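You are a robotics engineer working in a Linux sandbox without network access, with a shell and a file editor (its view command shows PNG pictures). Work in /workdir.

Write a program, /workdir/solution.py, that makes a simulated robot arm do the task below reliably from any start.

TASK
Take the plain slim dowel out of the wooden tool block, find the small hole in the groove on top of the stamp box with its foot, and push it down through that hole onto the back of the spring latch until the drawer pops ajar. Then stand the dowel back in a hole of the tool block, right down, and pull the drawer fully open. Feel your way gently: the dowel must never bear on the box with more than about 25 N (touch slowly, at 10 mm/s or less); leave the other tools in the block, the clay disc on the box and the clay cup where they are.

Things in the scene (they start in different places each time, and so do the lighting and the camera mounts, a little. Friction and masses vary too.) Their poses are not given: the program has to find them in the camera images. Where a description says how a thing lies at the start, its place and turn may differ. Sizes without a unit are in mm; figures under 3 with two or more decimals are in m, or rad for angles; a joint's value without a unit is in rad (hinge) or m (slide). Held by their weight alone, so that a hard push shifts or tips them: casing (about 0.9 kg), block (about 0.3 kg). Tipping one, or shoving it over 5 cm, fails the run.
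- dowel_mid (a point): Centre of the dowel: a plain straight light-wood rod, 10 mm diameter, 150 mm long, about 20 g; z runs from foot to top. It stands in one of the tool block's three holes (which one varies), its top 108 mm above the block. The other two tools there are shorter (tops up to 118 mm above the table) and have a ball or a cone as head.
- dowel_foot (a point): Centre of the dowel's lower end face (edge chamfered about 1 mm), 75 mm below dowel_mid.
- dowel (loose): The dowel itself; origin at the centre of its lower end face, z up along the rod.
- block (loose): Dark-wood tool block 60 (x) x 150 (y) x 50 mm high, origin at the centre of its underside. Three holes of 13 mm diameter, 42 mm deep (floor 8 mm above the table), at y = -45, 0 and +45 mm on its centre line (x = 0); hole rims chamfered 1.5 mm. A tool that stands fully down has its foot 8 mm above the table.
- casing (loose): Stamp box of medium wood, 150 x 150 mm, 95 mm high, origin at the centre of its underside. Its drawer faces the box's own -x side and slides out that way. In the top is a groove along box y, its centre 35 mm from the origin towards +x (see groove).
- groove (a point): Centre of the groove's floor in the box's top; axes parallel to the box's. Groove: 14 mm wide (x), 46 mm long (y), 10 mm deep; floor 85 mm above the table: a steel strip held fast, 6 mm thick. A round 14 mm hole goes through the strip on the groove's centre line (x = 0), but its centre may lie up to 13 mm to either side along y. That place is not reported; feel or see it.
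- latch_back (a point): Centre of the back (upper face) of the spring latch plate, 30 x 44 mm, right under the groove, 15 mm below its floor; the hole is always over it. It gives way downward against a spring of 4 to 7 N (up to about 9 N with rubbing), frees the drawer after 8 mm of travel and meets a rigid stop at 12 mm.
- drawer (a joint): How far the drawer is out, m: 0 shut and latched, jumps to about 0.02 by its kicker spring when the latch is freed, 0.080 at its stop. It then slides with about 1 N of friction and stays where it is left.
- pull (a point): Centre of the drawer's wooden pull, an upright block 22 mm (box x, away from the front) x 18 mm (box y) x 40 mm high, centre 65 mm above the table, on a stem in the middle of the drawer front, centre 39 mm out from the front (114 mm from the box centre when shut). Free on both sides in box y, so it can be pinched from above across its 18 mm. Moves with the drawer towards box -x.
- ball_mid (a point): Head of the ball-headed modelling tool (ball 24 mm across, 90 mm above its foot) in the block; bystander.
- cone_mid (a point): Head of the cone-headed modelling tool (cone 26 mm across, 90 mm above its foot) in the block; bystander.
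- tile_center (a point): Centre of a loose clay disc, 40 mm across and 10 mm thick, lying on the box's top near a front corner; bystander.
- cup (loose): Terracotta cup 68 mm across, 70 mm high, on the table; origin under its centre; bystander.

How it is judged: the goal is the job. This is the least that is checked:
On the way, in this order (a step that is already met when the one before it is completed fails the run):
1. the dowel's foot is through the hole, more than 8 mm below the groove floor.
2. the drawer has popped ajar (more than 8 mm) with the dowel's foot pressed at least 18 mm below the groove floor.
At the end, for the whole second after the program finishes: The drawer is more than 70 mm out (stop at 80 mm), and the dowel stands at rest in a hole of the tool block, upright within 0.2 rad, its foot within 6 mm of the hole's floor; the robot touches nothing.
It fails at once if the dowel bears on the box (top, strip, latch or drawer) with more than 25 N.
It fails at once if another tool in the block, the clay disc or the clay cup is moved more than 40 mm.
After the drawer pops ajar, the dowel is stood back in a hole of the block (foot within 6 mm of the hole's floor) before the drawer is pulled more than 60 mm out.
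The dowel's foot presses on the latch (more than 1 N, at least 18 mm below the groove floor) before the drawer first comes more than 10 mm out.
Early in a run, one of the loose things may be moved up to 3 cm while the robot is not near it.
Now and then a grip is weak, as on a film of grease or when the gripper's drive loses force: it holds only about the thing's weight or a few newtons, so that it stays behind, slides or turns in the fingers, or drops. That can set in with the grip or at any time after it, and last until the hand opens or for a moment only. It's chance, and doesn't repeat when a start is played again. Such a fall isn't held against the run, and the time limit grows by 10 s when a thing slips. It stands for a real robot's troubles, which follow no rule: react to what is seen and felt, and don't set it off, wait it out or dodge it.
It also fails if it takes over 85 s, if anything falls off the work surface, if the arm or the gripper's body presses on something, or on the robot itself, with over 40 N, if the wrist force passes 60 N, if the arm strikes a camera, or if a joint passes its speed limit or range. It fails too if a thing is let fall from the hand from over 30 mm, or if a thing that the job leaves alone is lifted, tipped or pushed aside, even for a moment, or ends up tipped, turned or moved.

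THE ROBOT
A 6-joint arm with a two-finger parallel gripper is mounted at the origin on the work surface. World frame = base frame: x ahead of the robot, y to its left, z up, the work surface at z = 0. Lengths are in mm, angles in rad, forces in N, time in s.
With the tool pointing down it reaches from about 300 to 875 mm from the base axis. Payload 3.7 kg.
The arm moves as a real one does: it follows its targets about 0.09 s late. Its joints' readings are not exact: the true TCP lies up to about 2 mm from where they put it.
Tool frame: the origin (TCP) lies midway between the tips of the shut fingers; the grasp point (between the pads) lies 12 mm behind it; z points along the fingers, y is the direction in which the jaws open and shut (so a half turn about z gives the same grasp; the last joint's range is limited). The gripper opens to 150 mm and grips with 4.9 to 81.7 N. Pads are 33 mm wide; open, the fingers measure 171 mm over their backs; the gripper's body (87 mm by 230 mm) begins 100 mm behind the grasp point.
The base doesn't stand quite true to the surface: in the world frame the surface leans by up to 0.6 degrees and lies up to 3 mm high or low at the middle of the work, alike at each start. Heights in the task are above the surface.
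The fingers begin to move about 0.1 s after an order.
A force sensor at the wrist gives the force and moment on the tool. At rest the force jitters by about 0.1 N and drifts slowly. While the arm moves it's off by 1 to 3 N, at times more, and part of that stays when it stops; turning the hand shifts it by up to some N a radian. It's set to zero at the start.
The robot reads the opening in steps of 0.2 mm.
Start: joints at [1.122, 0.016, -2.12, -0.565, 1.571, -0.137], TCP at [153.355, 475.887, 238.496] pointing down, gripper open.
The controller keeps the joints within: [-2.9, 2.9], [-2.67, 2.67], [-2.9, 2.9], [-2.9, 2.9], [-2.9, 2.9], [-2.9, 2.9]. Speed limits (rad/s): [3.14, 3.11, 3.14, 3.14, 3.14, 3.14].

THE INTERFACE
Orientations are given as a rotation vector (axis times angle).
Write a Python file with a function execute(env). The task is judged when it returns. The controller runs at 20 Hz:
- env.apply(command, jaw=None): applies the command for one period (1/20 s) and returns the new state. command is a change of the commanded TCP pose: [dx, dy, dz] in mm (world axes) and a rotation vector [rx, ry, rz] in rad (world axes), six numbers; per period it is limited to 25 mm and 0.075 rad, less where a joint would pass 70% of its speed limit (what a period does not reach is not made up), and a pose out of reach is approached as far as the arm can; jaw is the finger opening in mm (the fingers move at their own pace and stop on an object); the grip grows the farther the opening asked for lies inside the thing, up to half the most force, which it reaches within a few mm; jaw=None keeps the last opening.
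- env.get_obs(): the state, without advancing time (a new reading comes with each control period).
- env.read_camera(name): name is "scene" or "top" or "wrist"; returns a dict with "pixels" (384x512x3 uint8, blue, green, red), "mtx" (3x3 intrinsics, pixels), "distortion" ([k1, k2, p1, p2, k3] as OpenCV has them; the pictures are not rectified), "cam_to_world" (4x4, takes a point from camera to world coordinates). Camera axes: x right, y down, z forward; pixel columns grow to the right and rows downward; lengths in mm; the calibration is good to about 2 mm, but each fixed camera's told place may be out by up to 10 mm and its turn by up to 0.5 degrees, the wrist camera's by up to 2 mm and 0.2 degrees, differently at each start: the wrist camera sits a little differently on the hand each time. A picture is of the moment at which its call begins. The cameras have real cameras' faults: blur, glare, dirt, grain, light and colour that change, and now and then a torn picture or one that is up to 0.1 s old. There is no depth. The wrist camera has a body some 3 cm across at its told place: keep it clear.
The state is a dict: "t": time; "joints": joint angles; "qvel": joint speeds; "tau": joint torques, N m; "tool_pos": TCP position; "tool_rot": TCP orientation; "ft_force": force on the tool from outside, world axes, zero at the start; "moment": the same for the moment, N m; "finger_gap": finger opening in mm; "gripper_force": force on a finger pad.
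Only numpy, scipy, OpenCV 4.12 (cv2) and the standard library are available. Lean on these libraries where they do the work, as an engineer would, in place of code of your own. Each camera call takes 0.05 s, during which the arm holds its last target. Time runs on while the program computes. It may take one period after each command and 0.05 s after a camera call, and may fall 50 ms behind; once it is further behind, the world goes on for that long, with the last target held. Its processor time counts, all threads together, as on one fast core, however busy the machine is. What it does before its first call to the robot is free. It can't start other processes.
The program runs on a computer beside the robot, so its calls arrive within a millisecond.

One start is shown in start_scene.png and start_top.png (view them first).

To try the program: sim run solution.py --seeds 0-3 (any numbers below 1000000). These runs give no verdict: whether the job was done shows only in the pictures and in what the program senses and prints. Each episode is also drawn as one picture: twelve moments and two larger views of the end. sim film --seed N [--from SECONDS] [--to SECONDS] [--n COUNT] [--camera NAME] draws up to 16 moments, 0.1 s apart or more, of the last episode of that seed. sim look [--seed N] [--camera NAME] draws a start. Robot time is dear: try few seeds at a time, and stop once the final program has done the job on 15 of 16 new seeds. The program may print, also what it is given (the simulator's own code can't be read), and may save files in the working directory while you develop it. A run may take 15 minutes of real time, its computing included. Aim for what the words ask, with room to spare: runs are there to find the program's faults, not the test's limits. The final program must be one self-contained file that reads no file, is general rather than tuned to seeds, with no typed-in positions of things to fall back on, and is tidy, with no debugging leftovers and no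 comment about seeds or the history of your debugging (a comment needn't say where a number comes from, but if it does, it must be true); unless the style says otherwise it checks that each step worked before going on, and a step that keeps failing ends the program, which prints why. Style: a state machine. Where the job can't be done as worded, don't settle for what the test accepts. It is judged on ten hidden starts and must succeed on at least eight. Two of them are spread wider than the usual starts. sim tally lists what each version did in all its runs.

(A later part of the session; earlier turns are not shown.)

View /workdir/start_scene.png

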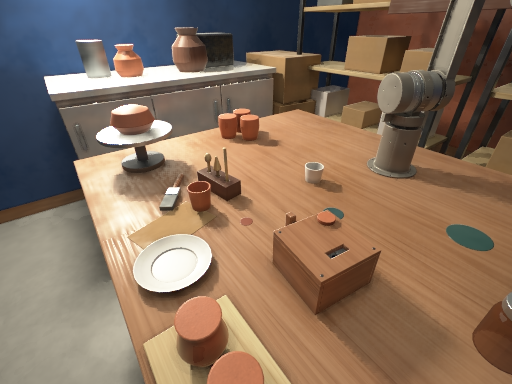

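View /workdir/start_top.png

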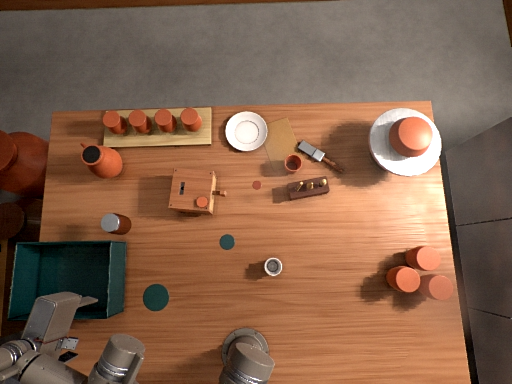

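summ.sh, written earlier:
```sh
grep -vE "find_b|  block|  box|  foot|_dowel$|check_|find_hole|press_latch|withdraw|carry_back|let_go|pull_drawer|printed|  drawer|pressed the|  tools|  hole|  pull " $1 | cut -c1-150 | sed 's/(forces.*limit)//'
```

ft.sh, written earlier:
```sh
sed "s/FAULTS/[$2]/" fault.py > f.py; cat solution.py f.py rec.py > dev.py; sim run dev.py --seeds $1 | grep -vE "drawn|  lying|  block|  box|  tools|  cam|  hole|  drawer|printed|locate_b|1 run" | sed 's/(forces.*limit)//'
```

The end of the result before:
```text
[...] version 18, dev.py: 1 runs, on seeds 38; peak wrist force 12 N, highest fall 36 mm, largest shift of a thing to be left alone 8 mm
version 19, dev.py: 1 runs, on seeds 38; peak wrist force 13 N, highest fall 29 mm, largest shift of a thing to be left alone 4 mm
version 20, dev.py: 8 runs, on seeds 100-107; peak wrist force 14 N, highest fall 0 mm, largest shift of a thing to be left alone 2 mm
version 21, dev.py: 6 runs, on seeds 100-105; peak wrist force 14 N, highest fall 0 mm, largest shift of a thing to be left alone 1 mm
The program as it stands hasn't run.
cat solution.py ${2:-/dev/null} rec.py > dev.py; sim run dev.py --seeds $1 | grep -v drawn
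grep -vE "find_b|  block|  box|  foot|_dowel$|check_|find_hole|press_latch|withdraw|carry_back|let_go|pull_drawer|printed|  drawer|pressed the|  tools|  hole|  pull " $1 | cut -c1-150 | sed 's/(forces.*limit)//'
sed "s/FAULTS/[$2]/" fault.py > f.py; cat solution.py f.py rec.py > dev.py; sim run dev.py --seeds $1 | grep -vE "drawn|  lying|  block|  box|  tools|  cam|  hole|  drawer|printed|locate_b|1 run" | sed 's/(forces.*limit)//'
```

```bash
cd /workdir && sim run solution.py --seeds 200-207 > f1.txt 2>&1; cat f1.txt | cut -c1-220
```

```text
seed 200: ran (52.87 s, 0.17 s of it while the program computed)
  peaks (forces smoothed over 0.04 s; joint_speed as a share of its limit): {'wrist_N': 13.7, 'joint_speed': 0.6}
  printed:
      0.0 s  locate_box
      3.4 s  locate_block
      9.2 s  grasp_dowel
     12.0 s  lift_dowel
     14.9 s  locate_hole
     18.4 s  press_latch
     26.9 s  pressed the latch
     26.9 s  withdraw
     28.4 s  check_drawer
     30.3 s  the drawer is 23 mm out
     30.3 s  carry_back
     34.3 s  stand_dowel
     40.6 s  let_go
     41.8 s  check_dowel
     42.8 s  pull_drawer
     49.5 s  check_open
     51.5 s  the drawer is 80 mm out
     51.5 s  done
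seed 201: ran (51.83 s, 0.17 s of it while the program computed)
  peaks (forces smoothed over 0.04 s; joint_speed as a share of its limit): {'wrist_N': 12.47, 'joint_speed': 0.52}
  printed:
      0.0 s  locate_box
      3.5 s  locate_block
      9.5 s  grasp_dowel
     12.4 s  lift_dowel
     15.3 s  locate_hole
     19.0 s  press_latch
     27.0 s  pressed the latch
     27.0 s  withdraw
     28.4 s  check_drawer
     30.3 s  the drawer is 23 mm out
     30.3 s  carry_back
     33.8 s  stand_dowel
     40.0 s  let_go
     41.2 s  check_dowel
     42.1 s  pull_drawer
     48.4 s  check_open
     50.4 s  the drawer is 80 mm out
     50.4 s  done
seed 202: ran (56.96 s, 0.31 s of it while the program computed)
  peaks (forces smoothed over 0.04 s; joint_speed as a share of its limit): {'wrist_N': 13.02, 'joint_speed': 0.56}
  printed:
      0.0 s  locate_box
      3.5 s  locate_block
      9.1 s  grasp_dowel
     12.0 s  lift_dowel
     12.2 s  the grip has gone weak
     12.3 s  let_go
     13.5 s  check_dowel
     14.2 s  grasp_dowel
     16.8 s  lift_dowel
     19.7 s  locate_hole
     23.3 s  press_latch
     31.9 s  pressed the latch
     31.9 s  withdraw
     33.3 s  check_drawer
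     35.3 s  the drawer is 24 mm out
     35.3 s  carry_back
     38.8 s  stand_dowel
     45.0 s  let_go
     46.2 s  check_dowel
     46.9 s  pull_drawer
     53.6 s  check_open
     55.6 s  the drawer is 80 mm out
     55.6 s  done
seed 203: ran (52.42 s, 0.17 s of it while the program computed)
  peaks (forces smoothed over 0.04 s; joint_speed as a share of its limit): {'wrist_N': 13.44, 'joint_speed': 0.49}
  printed:
      0.0 s  locate_box
      3.5 s  locate_block
      9.2 s  grasp_dowel
     12.1 s  lift_dowel
     15.0 s  locate_hole
     18.8 s  press_latch
     27.2 s  pressed the latch
     27.2 s  withdraw
     28.6 s  check_drawer
     30.6 s  the drawer is 24 mm out
     30.6 s  carry_back
     34.2 s  stand_dowel
     40.6 s  let_go
     41.8 s  check_dowel
     42.8 s  pull_drawer
     49.0 s  check_open
     51.0 s  the drawer is 80 mm out
     51.0 s  done
seed 204: ran (52.91 s, 0.16 s of it while the program computed)
  peaks (forces smoothed over 0.04 s; joint_speed as a share of its limit): {'wrist_N': 12.94, 'joint_speed': 0.48}
  printed:
      0.0 s  locate_box
      3.4 s  locate_block
      9.1 s  grasp_dowel
     12.0 s  lift_dowel
     14.9 s  locate_hole
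     18.9 s  press_latch
     27.3 s  pressed the latch
     27.3 s  withdraw
     28.8 s  check_drawer
     30.7 s  the drawer is 22 mm out
     30.7 s  carry_back
     34.6 s  stand_dowel
     40.9 s  let_go
     42.1 s  check_dowel
     43.1 s  pull_drawer
     49.5 s  check_open
     51.5 s  the drawer is 80 mm out
     51.5 s  done
seed 205: ran (57.35 s, 0.15 s of it while the program computed)
  peaks (forces smoothed over 0.04 s; joint_speed as a share of its limit): {'wrist_N': 13.36, 'joint_speed': 0.68}
  printed:
      0.0 s  locate_box
      3.4 s  locate_block
      9.0 s  grasp_dowel
     11.8 s  lift_dowel
     12.1 s  the grip has gone weak
     12.2 s  let_go
     13.3 s  check_dowel
     14.2 s  grasp_dowel
     16.9 s  lift_dowel
     19.9 s  locate_hole
     23.4 s  press_latch
     32.1 s  pressed the latch
     32.1 s  withdraw
     33.5 s  check_drawer
     35.5 s  the drawer is 24 mm out
     35.5 s  carry_back
     39.2 s  stand_dowel
     45.3 s  let_go
     46.5 s  check_dowel
     47.4 s  pull_drawer
     54.0 s  check_open
     56.0 s  the drawer is 80 mm out
     56.0 s  done
seed 206: ran (52.55 s, 0.2 s of it while the program computed)
  peaks (forces smoothed over 0.04 s; joint_speed as a share of its limit): {'wrist_N': 12.17, 'joint_speed': 0.51}
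  printed:
      0.0 s  locate_box
      3.5 s  locate_block
      9.6 s  grasp_dowel
     12.4 s  lift_dowel
     15.3 s  locate_hole
     19.1 s  press_latch
     27.6 s  pressed the latch
     27.6 s  withdraw
     29.1 s  check_drawer
     31.0 s  the drawer is 23 mm out
     31.0 s  carry_back
     34.5 s  stand_dowel
     40.8 s  let_go
     42.0 s  check_dowel
     42.9 s  pull_drawer
     49.1 s  check_open
     51.1 s  the drawer is 80 mm out
     51.1 s  done
seed 207: ran (51.09 s, 0.19 s of it while the program computed)
  peaks (forces smoothed over 0.04 s; joint_speed as a share of its limit): {'wrist_N': 12.26, 'joint_speed': 0.5}
  printed:
      0.0 s  locate_box
      3.5 s  locate_block
      8.9 s  grasp_dowel
     11.7 s  lift_dowel
     14.6 s  locate_hole
     18.1 s  press_latch
     26.8 s  pressed the latch
     26.8 s  withdraw
     28.3 s  check_drawer
     30.2 s  the drawer is 22 mm out
     30.2 s  carry_back
     33.4 s  stand_dowel
     39.6 s  let_go
     40.8 s  check_dowel
     41.5 s  pull_drawer
     47.7 s  check_open
     49.7 s  the drawer is 80 mm out
     49.7 s  done
seed 200 drawn, picture: /workdir/pics/film_96_200.png
seed 201 drawn, picture: /workdir/pics/film_96_201.png
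seed 202 drawn, picture: /workdir/pics/film_96_202.png
seed 203 drawn, picture: /workdir/pics/film_96_203.png
seed 204 drawn, picture: /workdir/pics/film_96_204.png
seed 205 drawn, picture: /workdir/pics/film_96_205.png
seed 206 drawn, picture: /workdir/pics/film_96_206.png
seed 207 drawn, picture: /workdir/pics/film_96_207.png
8 run
```

View /workdir/pics/film_96_202.png

View /workdir/pics/film_96_207.png

```bash
cd /workdir && bash ft.sh 36 "('carry_back',1.0,14,.3)"; sim tally | tail -4
```

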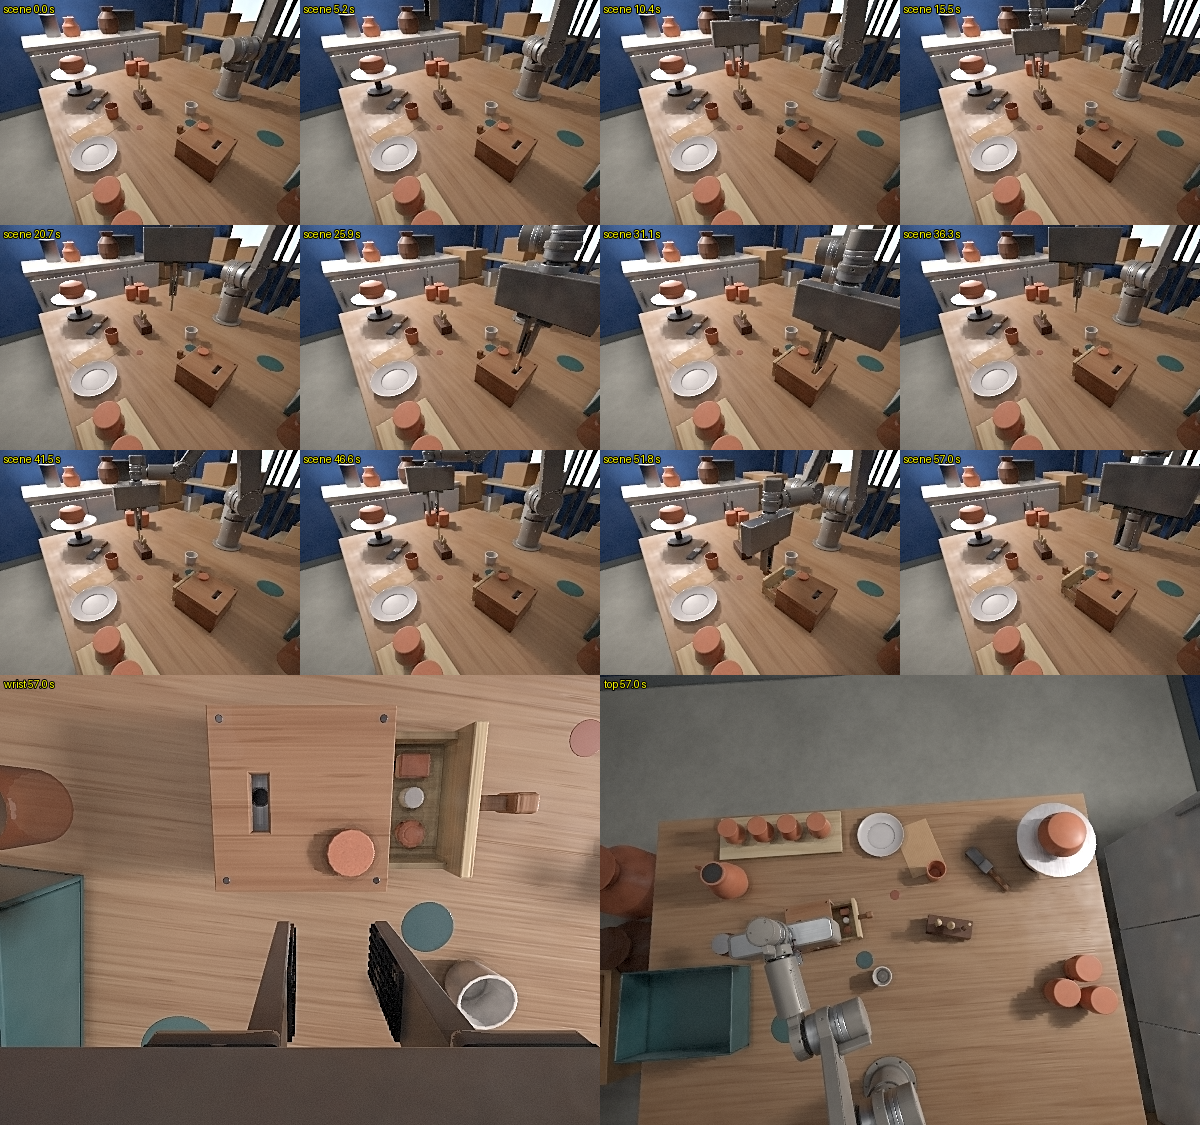

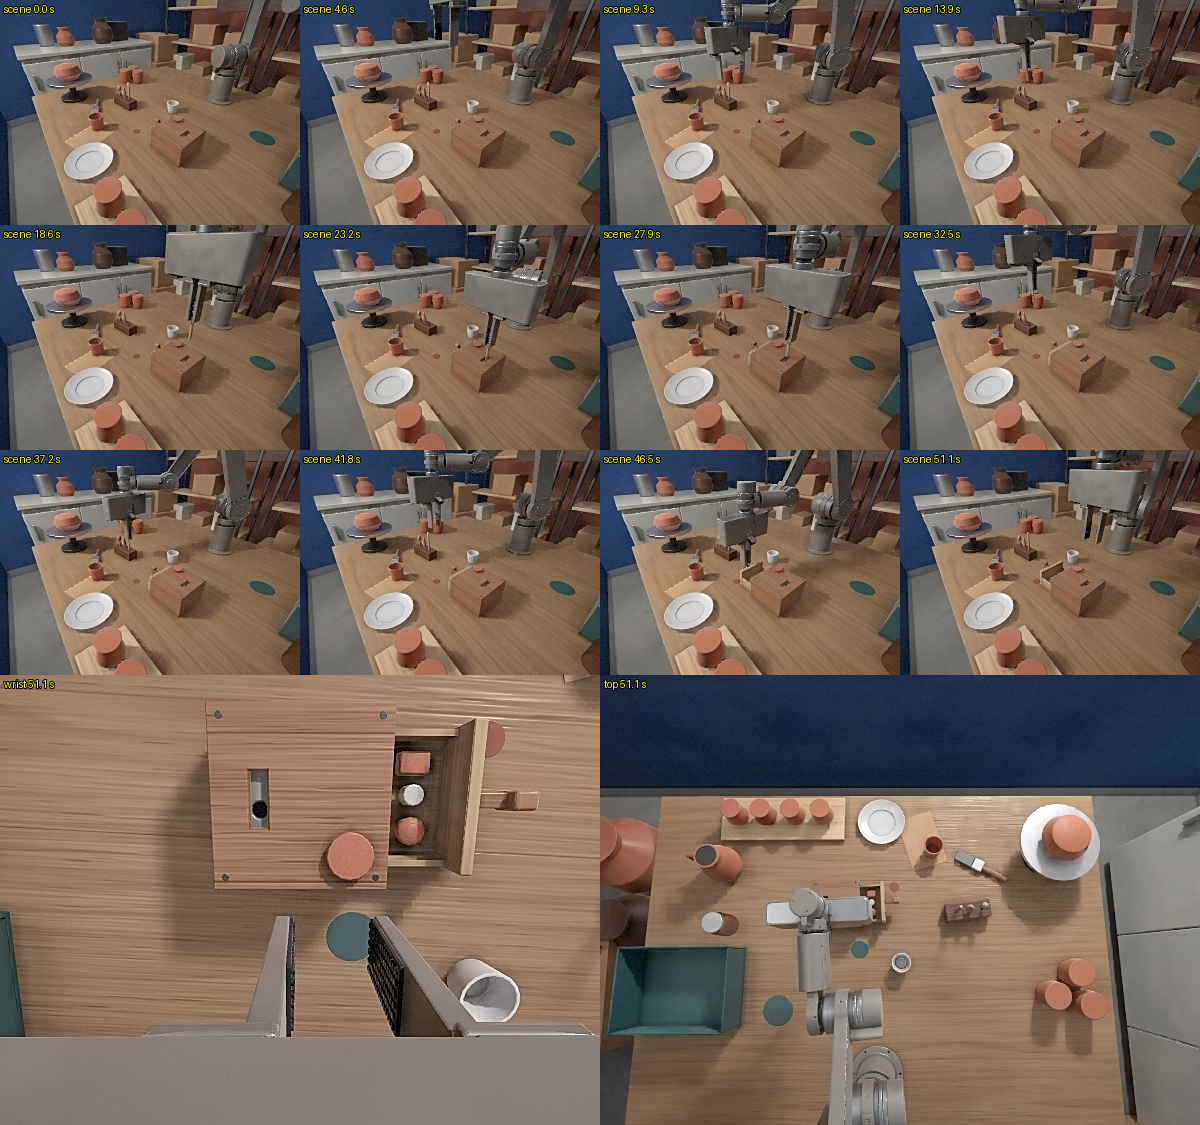

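```text
seed 36: ran (70.43 s, 0.38 s of it while the program computed)
  peaks : {'wrist_N': 17.77, 'joint_speed': 0.52}
    FAULT ('carry_back', 1.0, 14, 0.3)
      9.1 s  grasp_dowel
     12.0 s  lift_dowel
     14.9 s  locate_hole
     18.5 s  press_latch
     27.1 s  pressed the latch
     27.1 s  withdraw
     28.5 s  check_drawer
     30.4 s  the drawer is 24 mm out
     30.4 s  carry_back
     32.0 s  the dowel has left the fingers
     32.0 s  after_drop
     32.4 s  seek_dowel
     35.9 s  pick_up_dowel
     40.9 s  shift_grip
     47.5 s  stand_fallen_dowel
     56.2 s  let_go
     57.3 s  check_dowel
     60.8 s  pull_drawer
     67.0 s  check_open
     69.0 s  the drawer is 80 mm out
     69.0 s  done
    saved data/run_053_671.pkl
version 20, dev.py: 8 runs, on seeds 100-107; peak wrist force 14 N, highest fall 0 mm, largest shift of a thing to be left alone 2 mm
version 21, dev.py: 6 runs, on seeds 100-105; peak wrist force 14 N, highest fall 0 mm, largest shift of a thing to be left alone 1 mm
version 22, solution.py as it stands: 8 runs, on seeds 200-207; peak wrist force 14 N, highest fall 0 mm, largest shift of a thing to be left alone 1 mm
version 23, dev.py: 1 runs, on seeds 36; peak wrist force 18 N, highest fall 141 mm, largest shift of a thing to be left alone 0 mm
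```

```bash
cd /workdir && sim run solution.py --seeds 208-215 > f2.txt 2>&1; bash summ.sh f2.txt | grep -v "locate_"; sim tally | tail -3
```

```text
seed 208: ran (52.21 s, 0.16 s of it while the program computed)
  peaks : {'wrist_N': 12.16, 'joint_speed': 0.5}
     30.4 s  the drawer is 24 mm out
     50.8 s  the drawer is 80 mm out
     50.8 s  done
seed 209: ran (64.53 s, 0.13 s of it while the program computed)
  peaks : {'wrist_N': 14.01, 'joint_speed': 0.51}
     20.1 s  the dowel has moved in the fingers
     22.1 s  the dowel has moved in the fingers
     27.1 s  missed the hole
     33.0 s  the dowel slides in the fingers
     37.0 s  the dowel slides in the fingers
     42.9 s  the drawer is 23 mm out
     63.1 s  the drawer is 80 mm out
     63.1 s  done
seed 210: ran (53.03 s, 0.23 s of it while the program computed)
  peaks : {'wrist_N': 13.45, 'joint_speed': 0.62}
     30.7 s  the drawer is 23 mm out
     51.6 s  the drawer is 80 mm out
     51.6 s  done
seed 211: ran (52.48 s, 0.18 s of it while the program computed)
  peaks : {'wrist_N': 12.91, 'joint_speed': 0.48}
     30.3 s  the drawer is 24 mm out
     51.1 s  the drawer is 79 mm out
     51.1 s  done
seed 212: ran (59.56 s, 0.16 s of it while the program computed)
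  peaks : {'wrist_N': 12.93, 'joint_speed': 0.52}
     30.6 s  the drawer is 23 mm out
     50.6 s  the drawer is 76 mm out
     58.2 s  the drawer is 80 mm out
     58.2 s  done
seed 213: ran (52.76 s, 0.16 s of it while the program computed)
  peaks : {'wrist_N': 13.1, 'joint_speed': 0.62}
     30.9 s  the drawer is 23 mm out
     51.4 s  the drawer is 80 mm out
     51.4 s  done
seed 214: ran (52.95 s, 0.2 s of it while the program computed)
  peaks : {'wrist_N': 12.6, 'joint_speed': 0.49}
     31.0 s  the drawer is 24 mm out
     51.5 s  the drawer is 80 mm out
     51.5 s  done
seed 215: ran (59.77 s, 0.17 s of it while the program computed)
  peaks : {'wrist_N': 13.1, 'joint_speed': 0.51}
     38.0 s  the drawer is 24 mm out
     58.4 s  the drawer is 78 mm out
     58.4 s  done
seed 208 drawn, picture: /workdir/pics/film_105_208.png
seed 209 drawn, picture: /workdir/pics/film_105_209.png
seed 210 drawn, picture: /workdir/pics/film_105_210.png
seed 211 drawn, picture: /workdir/pics/film_105_211.png
seed 212 drawn, picture: /workdir/pics/film_105_212.png
seed 213 drawn, picture: /workdir/pics/film_105_213.png
seed 214 drawn, picture: /workdir/pics/film_105_214.png
seed 215 drawn, picture: /workdir/pics/film_105_215.png
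8 run
version 21, dev.py: 6 runs, on seeds 100-105; peak wrist force 14 N, highest fall 0 mm, largest shift of a thing to be left alone 1 mm
version 22, solution.py as it stands: 16 runs, on seeds 200-215; peak wrist force 14 N, highest fall 0 mm, largest shift of a thing to be left alone 6 mm
version 23, dev.py: 1 runs, on seeds 36; peak wrist force 18 N, highest fall 141 mm, largest shift of a thing to be left alone 0 mm
```

```bash
cd /workdir && awk '/^seed 209: /,/^seed 210: /' f2.txt; awk '/^seed 215: /,/drawn/' f2.txt; sim tally --help 2>&1 | head -20; sim film --seed 209 --from 17 --to 42 --n 16 --camera wrist
```

View /workdir/pics/film_105_209.png

```text
seed 209: ran (64.53 s, 0.13 s of it while the program computed)
  peaks (forces smoothed over 0.04 s; joint_speed as a share of its limit): {'wrist_N': 14.01, 'joint_speed': 0.51}
  printed:
      0.0 s  locate_box
      3.6 s  locate_block
     10.5 s  grasp_dowel
     13.4 s  lift_dowel
     16.3 s  locate_hole
     20.1 s  the dowel has moved in the fingers
     20.1 s  press_latch
     22.1 s  the dowel has moved in the fingers
     27.1 s  missed the hole
     33.0 s  the dowel slides in the fingers
     37.0 s  the dowel slides in the fingers
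     39.5 s  pressed the latch
     39.5 s  withdraw
     41.0 s  check_drawer
     42.9 s  the drawer is 23 mm out
     42.9 s  carry_back
     46.6 s  stand_dowel
     52.7 s  let_go
     53.9 s  check_dowel
     55.0 s  pull_drawer
     61.1 s  check_open
     63.1 s  the drawer is 80 mm out
     63.1 s  done
seed 210: ran (53.03 s, 0.23 s of it while the program computed)
seed 215: ran (59.77 s, 0.17 s of it while the program computed)
  peaks (forces smoothed over 0.04 s; joint_speed as a share of its limit): {'wrist_N': 13.1, 'joint_speed': 0.51}
  printed:
      0.0 s  locate_box
      3.5 s  locate_block
      9.9 s  grasp_dowel
     12.7 s  lift_dowel
     15.6 s  locate_hole
     19.3 s  press_latch
     34.6 s  pressed the latch
     34.6 s  withdraw
     36.0 s  check_drawer
     38.0 s  the drawer is 24 mm out
     38.0 s  carry_back
     41.6 s  stand_dowel
     47.8 s  let_go
     49.0 s  check_dowel
     50.1 s  pull_drawer
     56.4 s  check_open
     58.4 s  the drawer is 78 mm out
     58.4 s  done
seed 208 drawn, picture: /workdir/pics/film_105_208.png
usage: sim tally [-h] [program]

positional arguments:
  program

options:
  -h, --help  show this help message and exit
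picture: /workdir/pics/part_6_209.png
```

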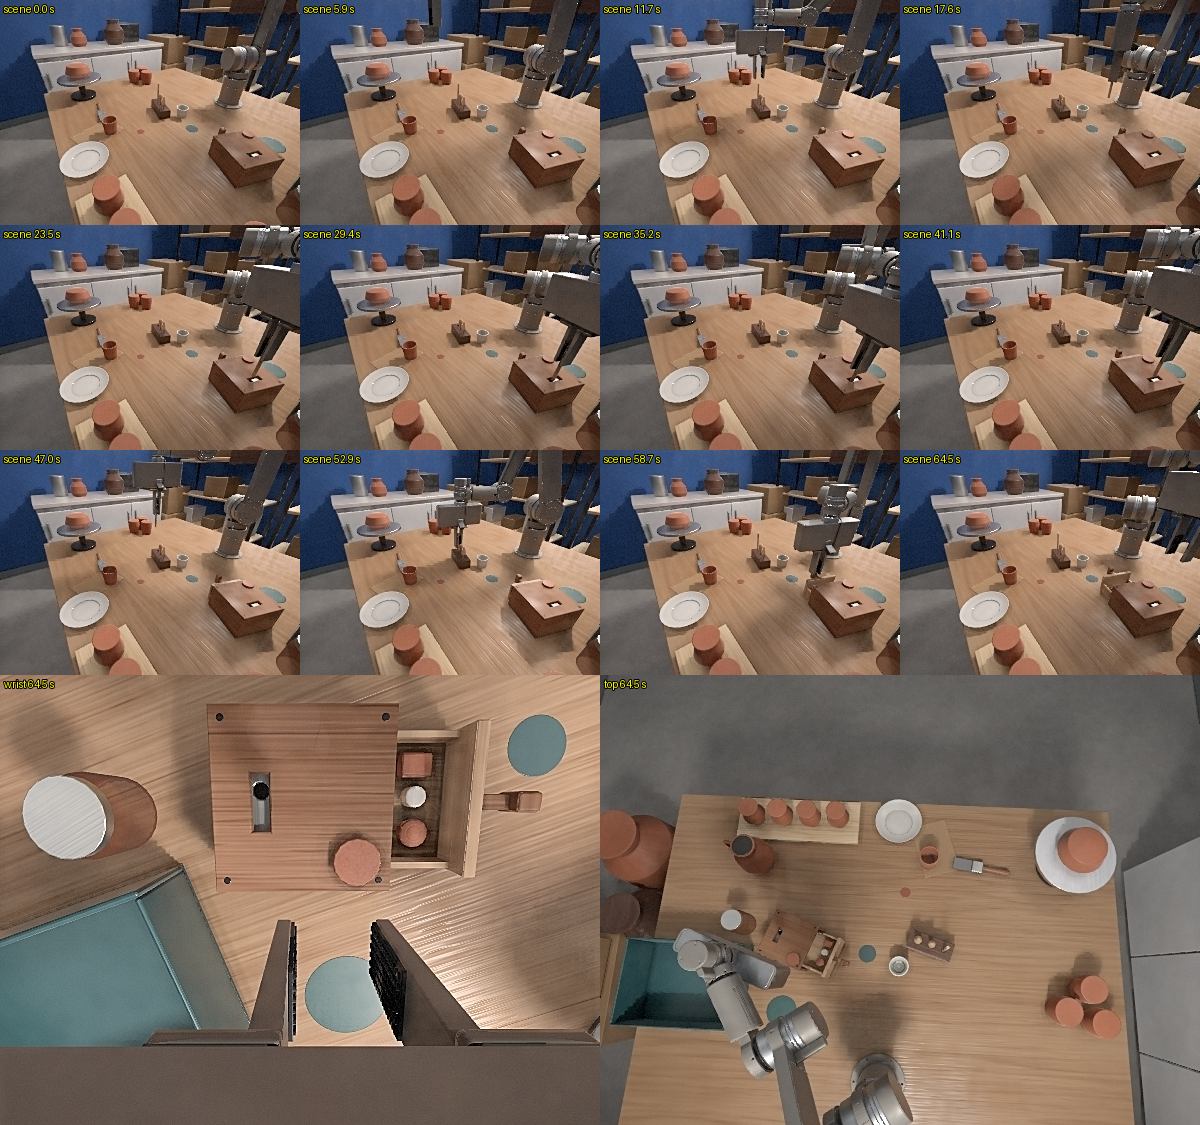

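View /workdir/pics/part_6_209.png

```bash
cd /workdir && sim film --seed 212 --from 43 --to 59.5 --n 16 --camera wrist; sim film --seed 215 --from 18 --to 58 --n 16 --camera wrist; sim film --help
```

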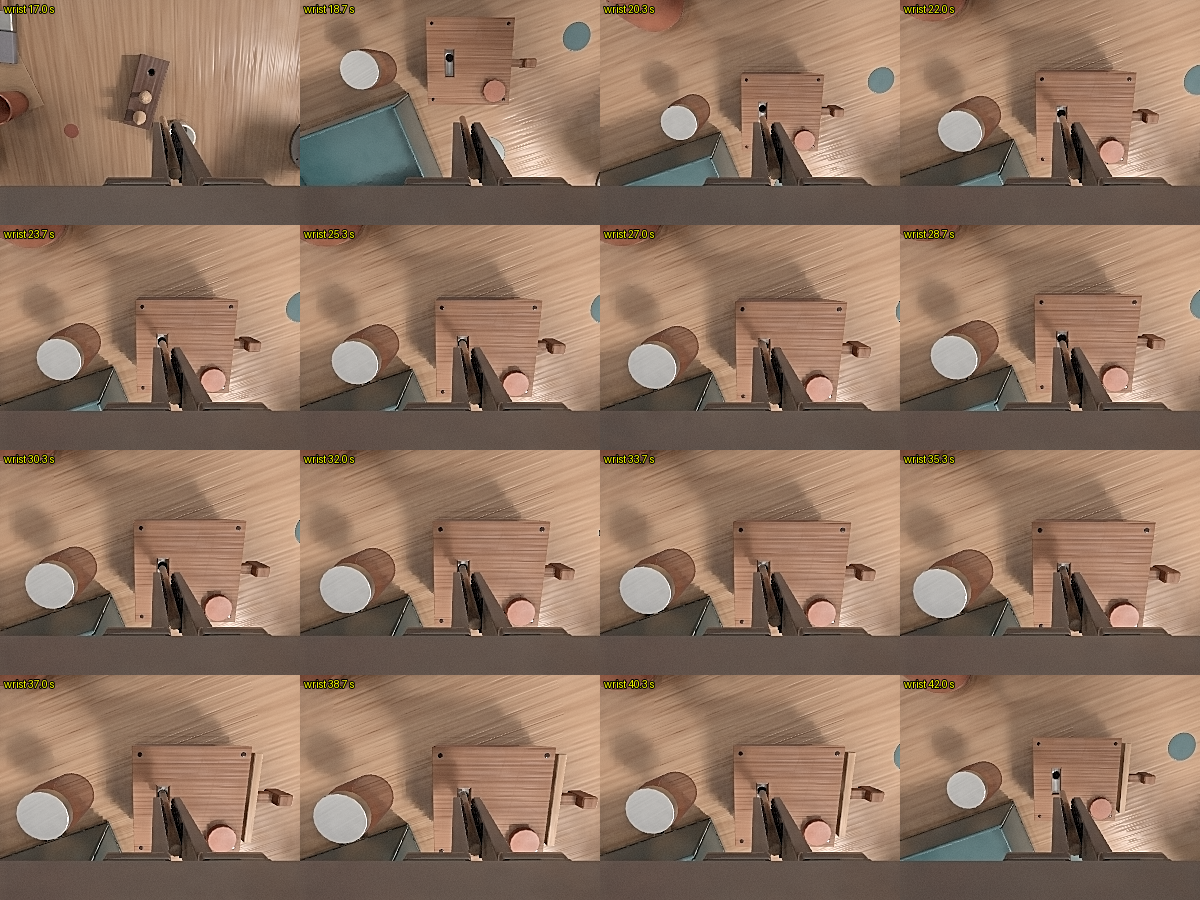

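```text
picture: /workdir/pics/part_7_212.png
picture: /workdir/pics/part_8_215.png
usage: sim film [-h] [--seed SEED] [--from START] [--to STOP] [--n N]
                [--camera CAMERA]

options:
  -h, --help       show this help message and exit
  --seed SEED
  --from START
  --to STOP
  --n N
  --camera CAMERA
```

View /workdir/pics/part_7_212.png

```bash
cd /workdir && sim film --seed 209 --from 16.1 --to 22.1 --n 4 --camera wrist; python3 -c "
import cv2,glob
for f in sorted(glob.glob('pics/part_*_209.png')): print(f, cv2.imread(f).shape)"; cat rec.py; cat show.py; cat tr.py
```

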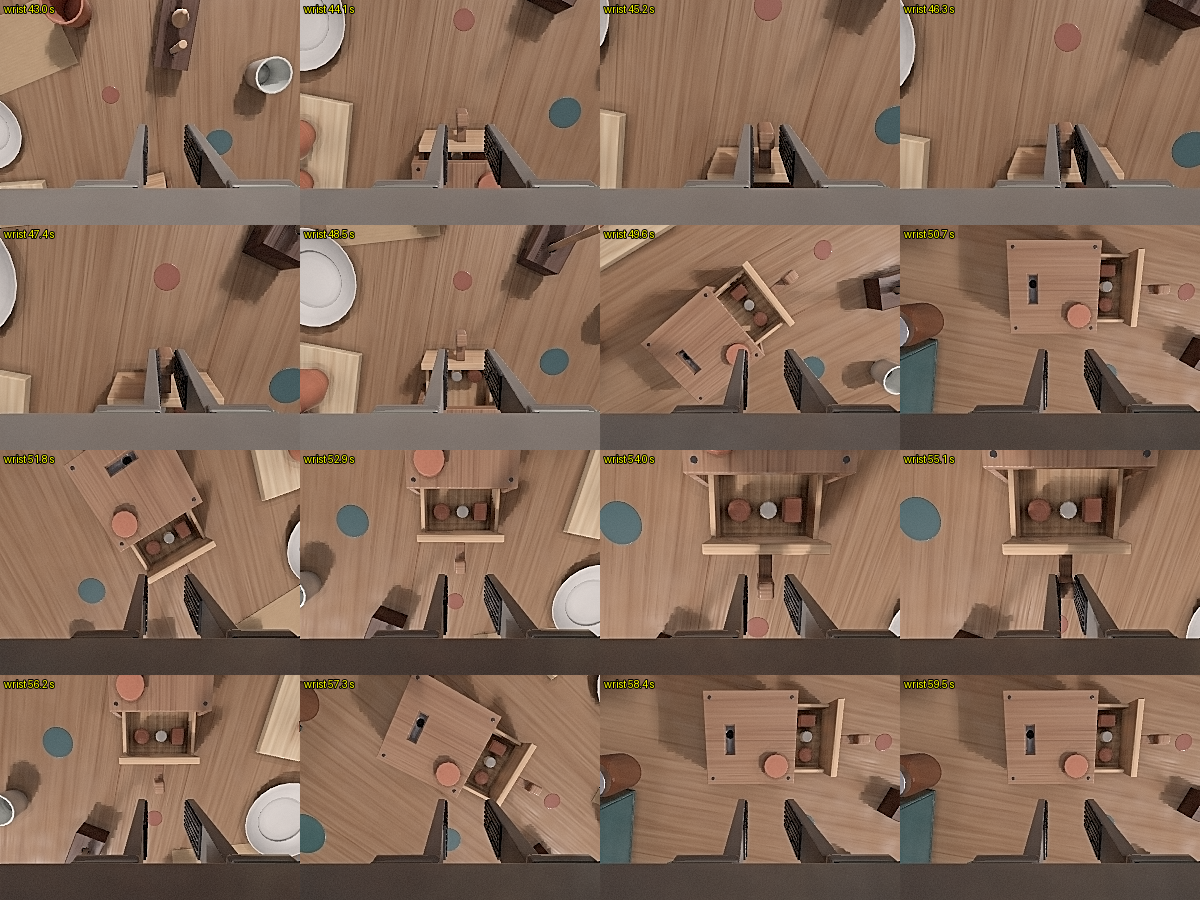

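```text
picture: /workdir/pics/part_9_209.png
pics/part_6_209.png (900, 1200, 3)
pics/part_9_209.png (900, 1200, 3)

_exec = execute
def execute(env):
    import pickle, glob, traceback, os
    class W:
        def __init__(s): s.log=[]; s.shots=[]
        def apply(s,c,jaw=None):
            o=env.apply(c,jaw); s.log.append(dict(o,cmd=np.array(c),jaw=jaw)); return o
        def get_obs(s): return env.get_obs()
        def read_camera(s,n):
            o=env.get_obs(); c=env.read_camera(n); s.shots.append(dict(c,name=n,obs=o)); return c
    w=W(); np.set_printoptions(precision=2,suppress=True,linewidth=200,legacy='1.25')
    try: _exec(w)
    finally:
        fn='data/run_%03d_%d.pkl'%(len(glob.glob('data/run_*')),int(w.shots[0]['pixels'].sum())%1000)
        pickle.dump((w.log,w.shots),open(fn,'wb')); print('saved',fn)
from mont import *;import pickle,sys,glob
f=glob.glob('data/run_%03d_*'%int(sys.argv[1]))[0]
log,shots=pickle.load(open(f,'rb'));I=[];last=-1
for s in shots[1:]:
    if s['obs']['t']-last>.16 or s['name']!='wrist':
        im=s['pixels'].copy();im=np.clip(im*(130/np.median(im[:300,:,1])),0,255).astype('u1');cv2.putText(im,'%.1f'%s['obs']['t'],(5,20),0,.6,(255,255,255));I.append(im[:330,96:456] if s['name']=='wrist' else cv2.resize(im,(360,330)));cv2.putText(I[-1],'%.1f'%s['obs']['t'],(5,20),0,.6,(255,255,255))
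    last=s['obs']['t']
mont(I,5,sys.argv[2])
import pickle,sys,glob,numpy as np
np.set_printoptions(precision=2,suppress=True,linewidth=200,floatmode='fixed',sign=' ')
log,shots=pickle.load(open(glob.glob('data/run_%03d_*'%int(sys.argv[1]))[0],'rb'))
for o in log[::int(sys.argv[4]) if len(sys.argv)>4 else 1]:
    if float(sys.argv[2])<=o['t']<=float(sys.argv[3]): print('%.2f'%o['t'],o['tool_pos'],o['cmd'][:3],o['ft_force'],o['moment'],'%.1f %.1f'%(o['finger_gap'],o['gripper_force']),o['jaw'])
```

```bash
cd /workdir && cat > diff.py <<'E'
import cv2,numpy as np
rows=[]
for s in range(208,216):
    im=cv2.imread(f'pics/film_105_{s}.png')
    t=lambda k: im[(k//4)*225:(k//4+1)*225,(k%4)*300:(k%4+1)*300].astype(np.float32)
    a,b=t(1),t(11)
    a/=np.median(a[100:200,60:280],axis=(0,1)); b/=np.median(b[100:200,60:280],axis=(0,1))
    ga,gb=a.mean(2),b.mean(2)
    d=np.dstack([ga,ga,gb])*130
    d=cv2.resize(np.clip(d,0,255).astype('u1')[70:200,70:300],None,fx=3,fy=3,interpolation=cv2.INTER_CUBIC)
    cv2.putText(d,str(s),(5,25),0,.8,(0,255,0),2); rows.append(d)
cv2.imwrite('m.png',np.vstack([np.hstack(rows[i:i+2]) for i in range(0,8,2)]))
im=cv2.imread('pics/part_9_209.png')
ts=[cv2.resize(im[y+170:y+370,x+240:x+400],None,fx=2.4,fy=2.4,interpolation=cv2.INTER_CUBIC) for y in (0,450) for x in (0,600)]
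cv2.imwrite('m2.png',np.hstack(ts))
E
python3 diff.py
```

View /workdir/m.png

View /workdir/pics/part_9_209.png

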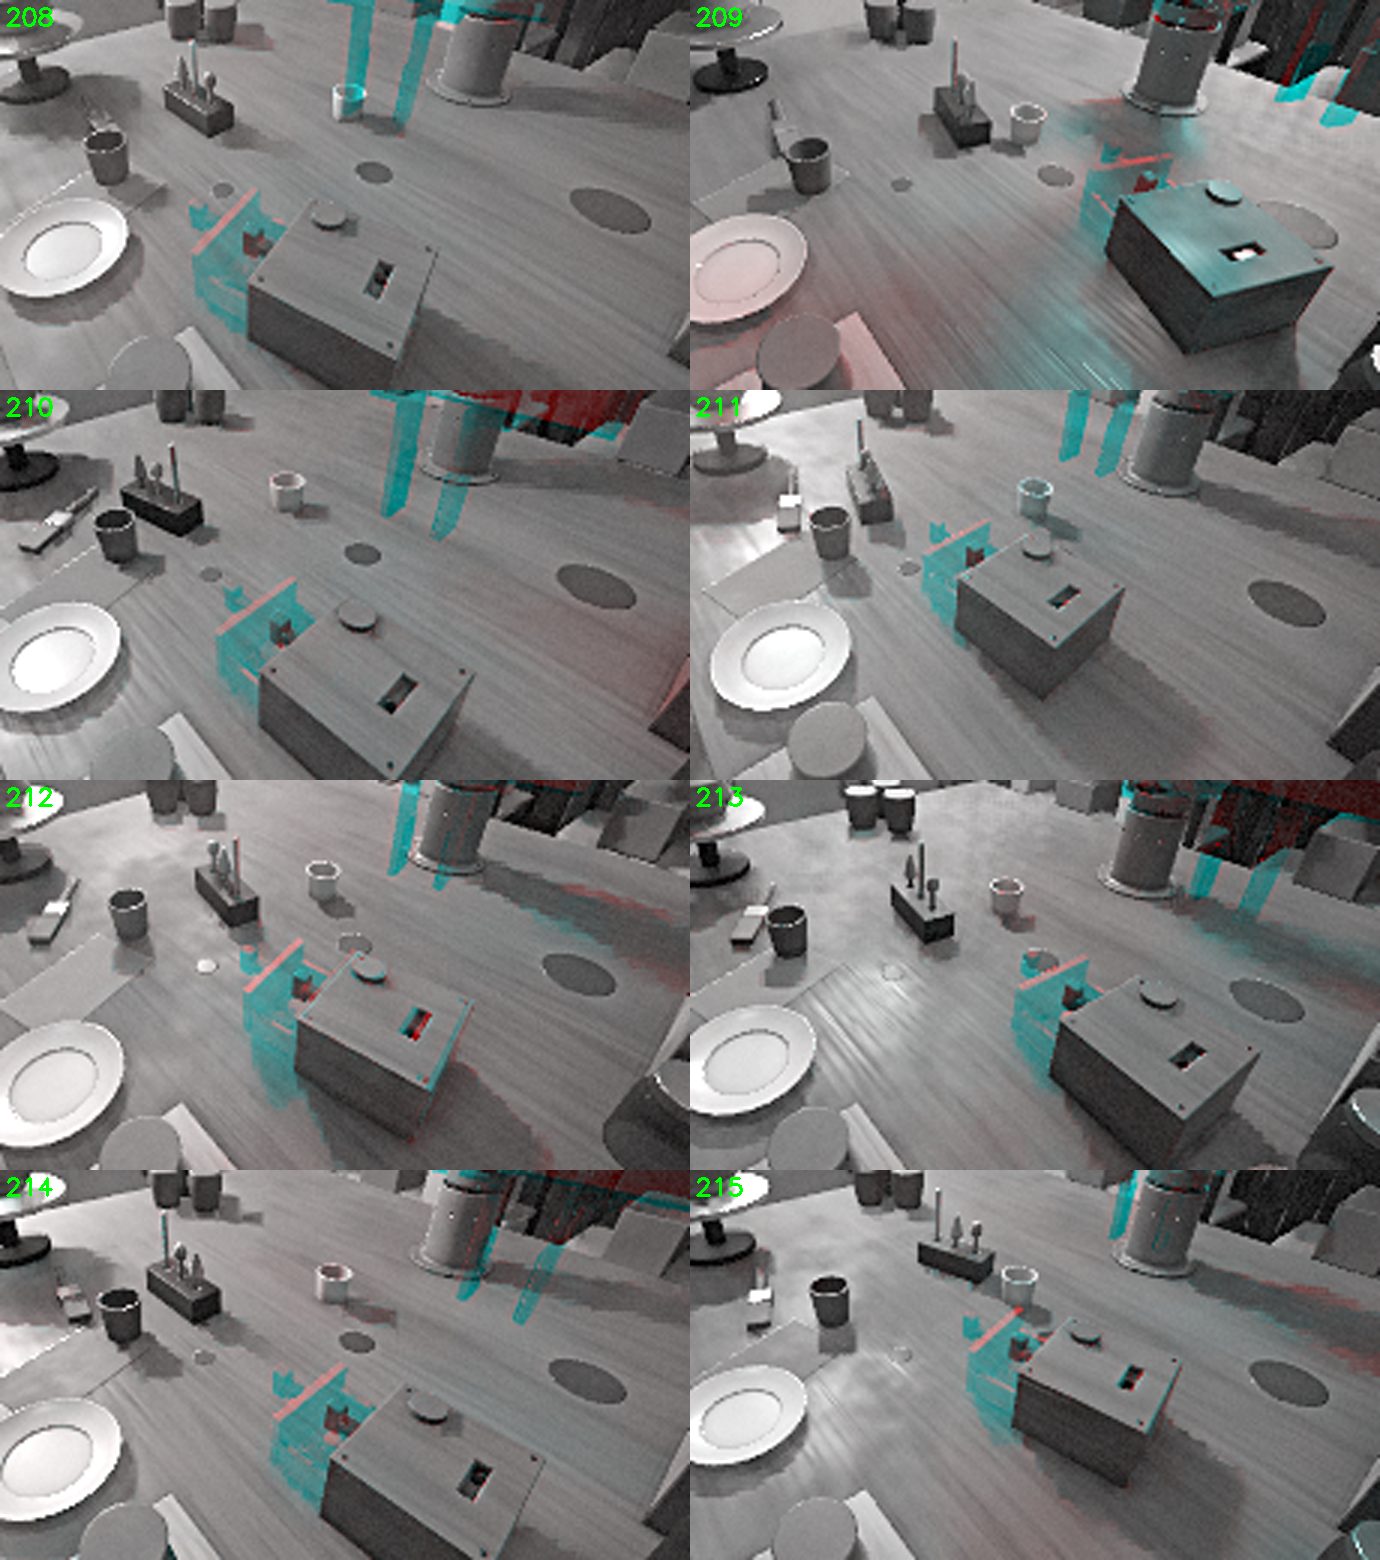

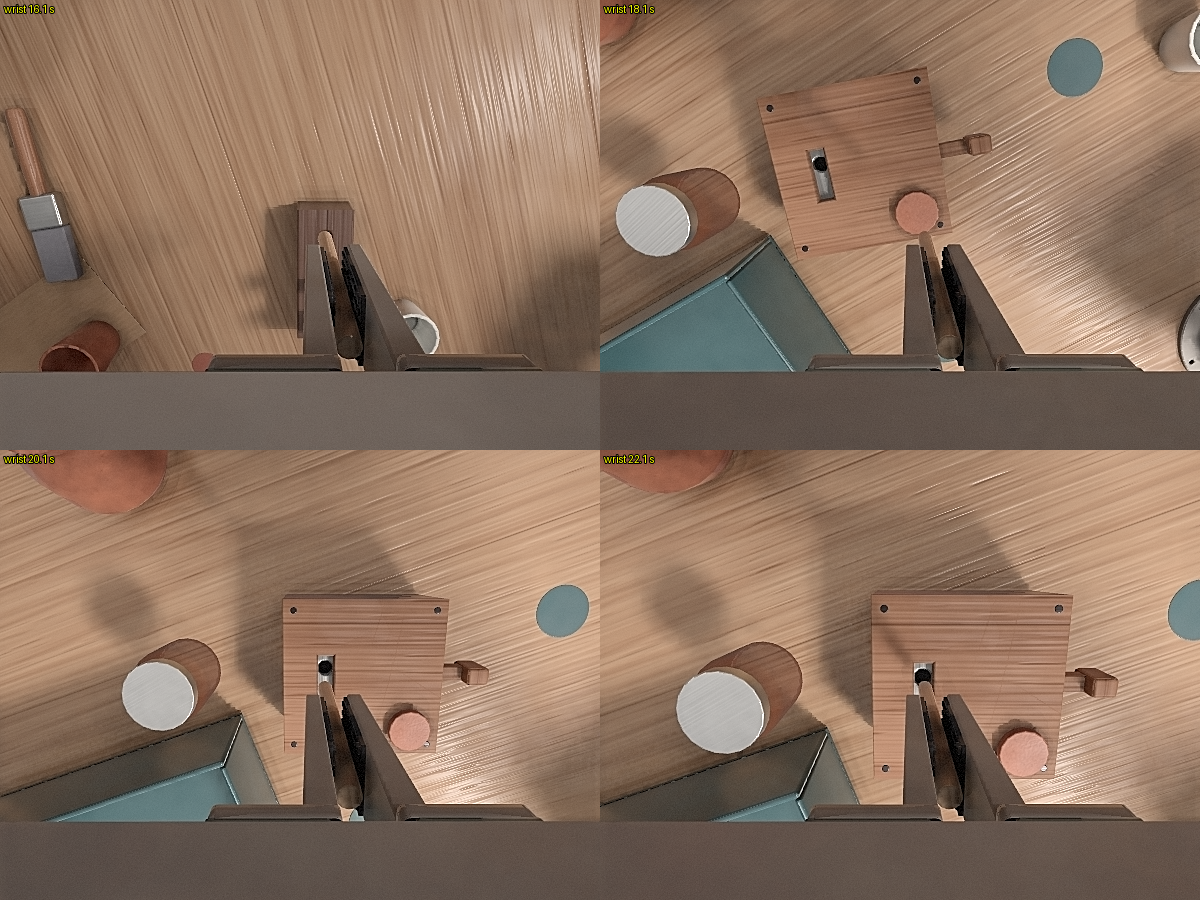

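```bash
cd /workdir && sed -i 's/range(208,216)/range(200,208)/; s/film_105_/film_96_/' diff.py && python3 diff.py; grep -nE "open\(|pickle|DBG|seed" solution.py; sim tally | tail -2
```

View /workdir/m.png

```text
971:    def check_open(self):
version 22, solution.py as it stands: 16 runs, on seeds 200-215; peak wrist force 14 N, highest fall 0 mm, largest shift of a thing to be left alone 6 mm
version 23, dev.py: 1 runs, on seeds 36; peak wrist force 18 N, highest fall 141 mm, largest shift of a thing to be left alone 0 mm
```

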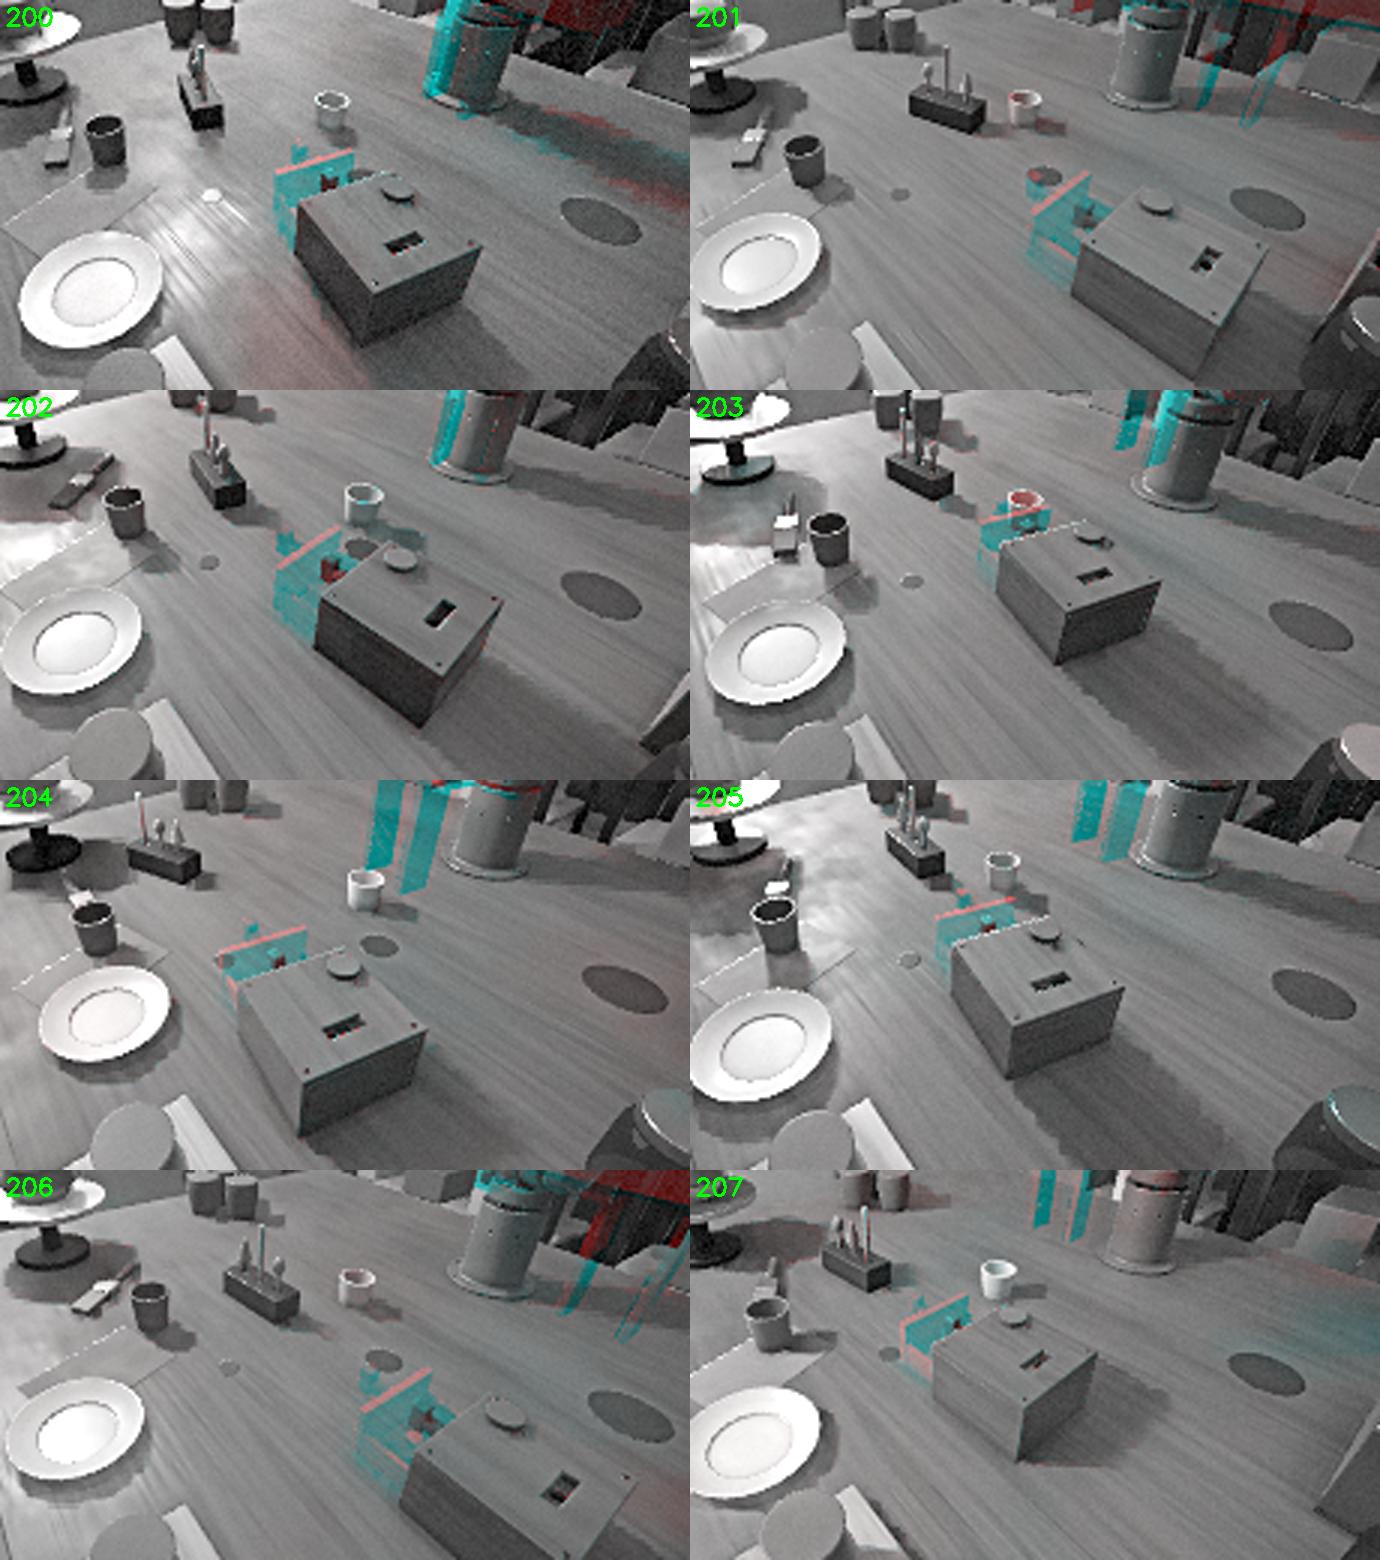

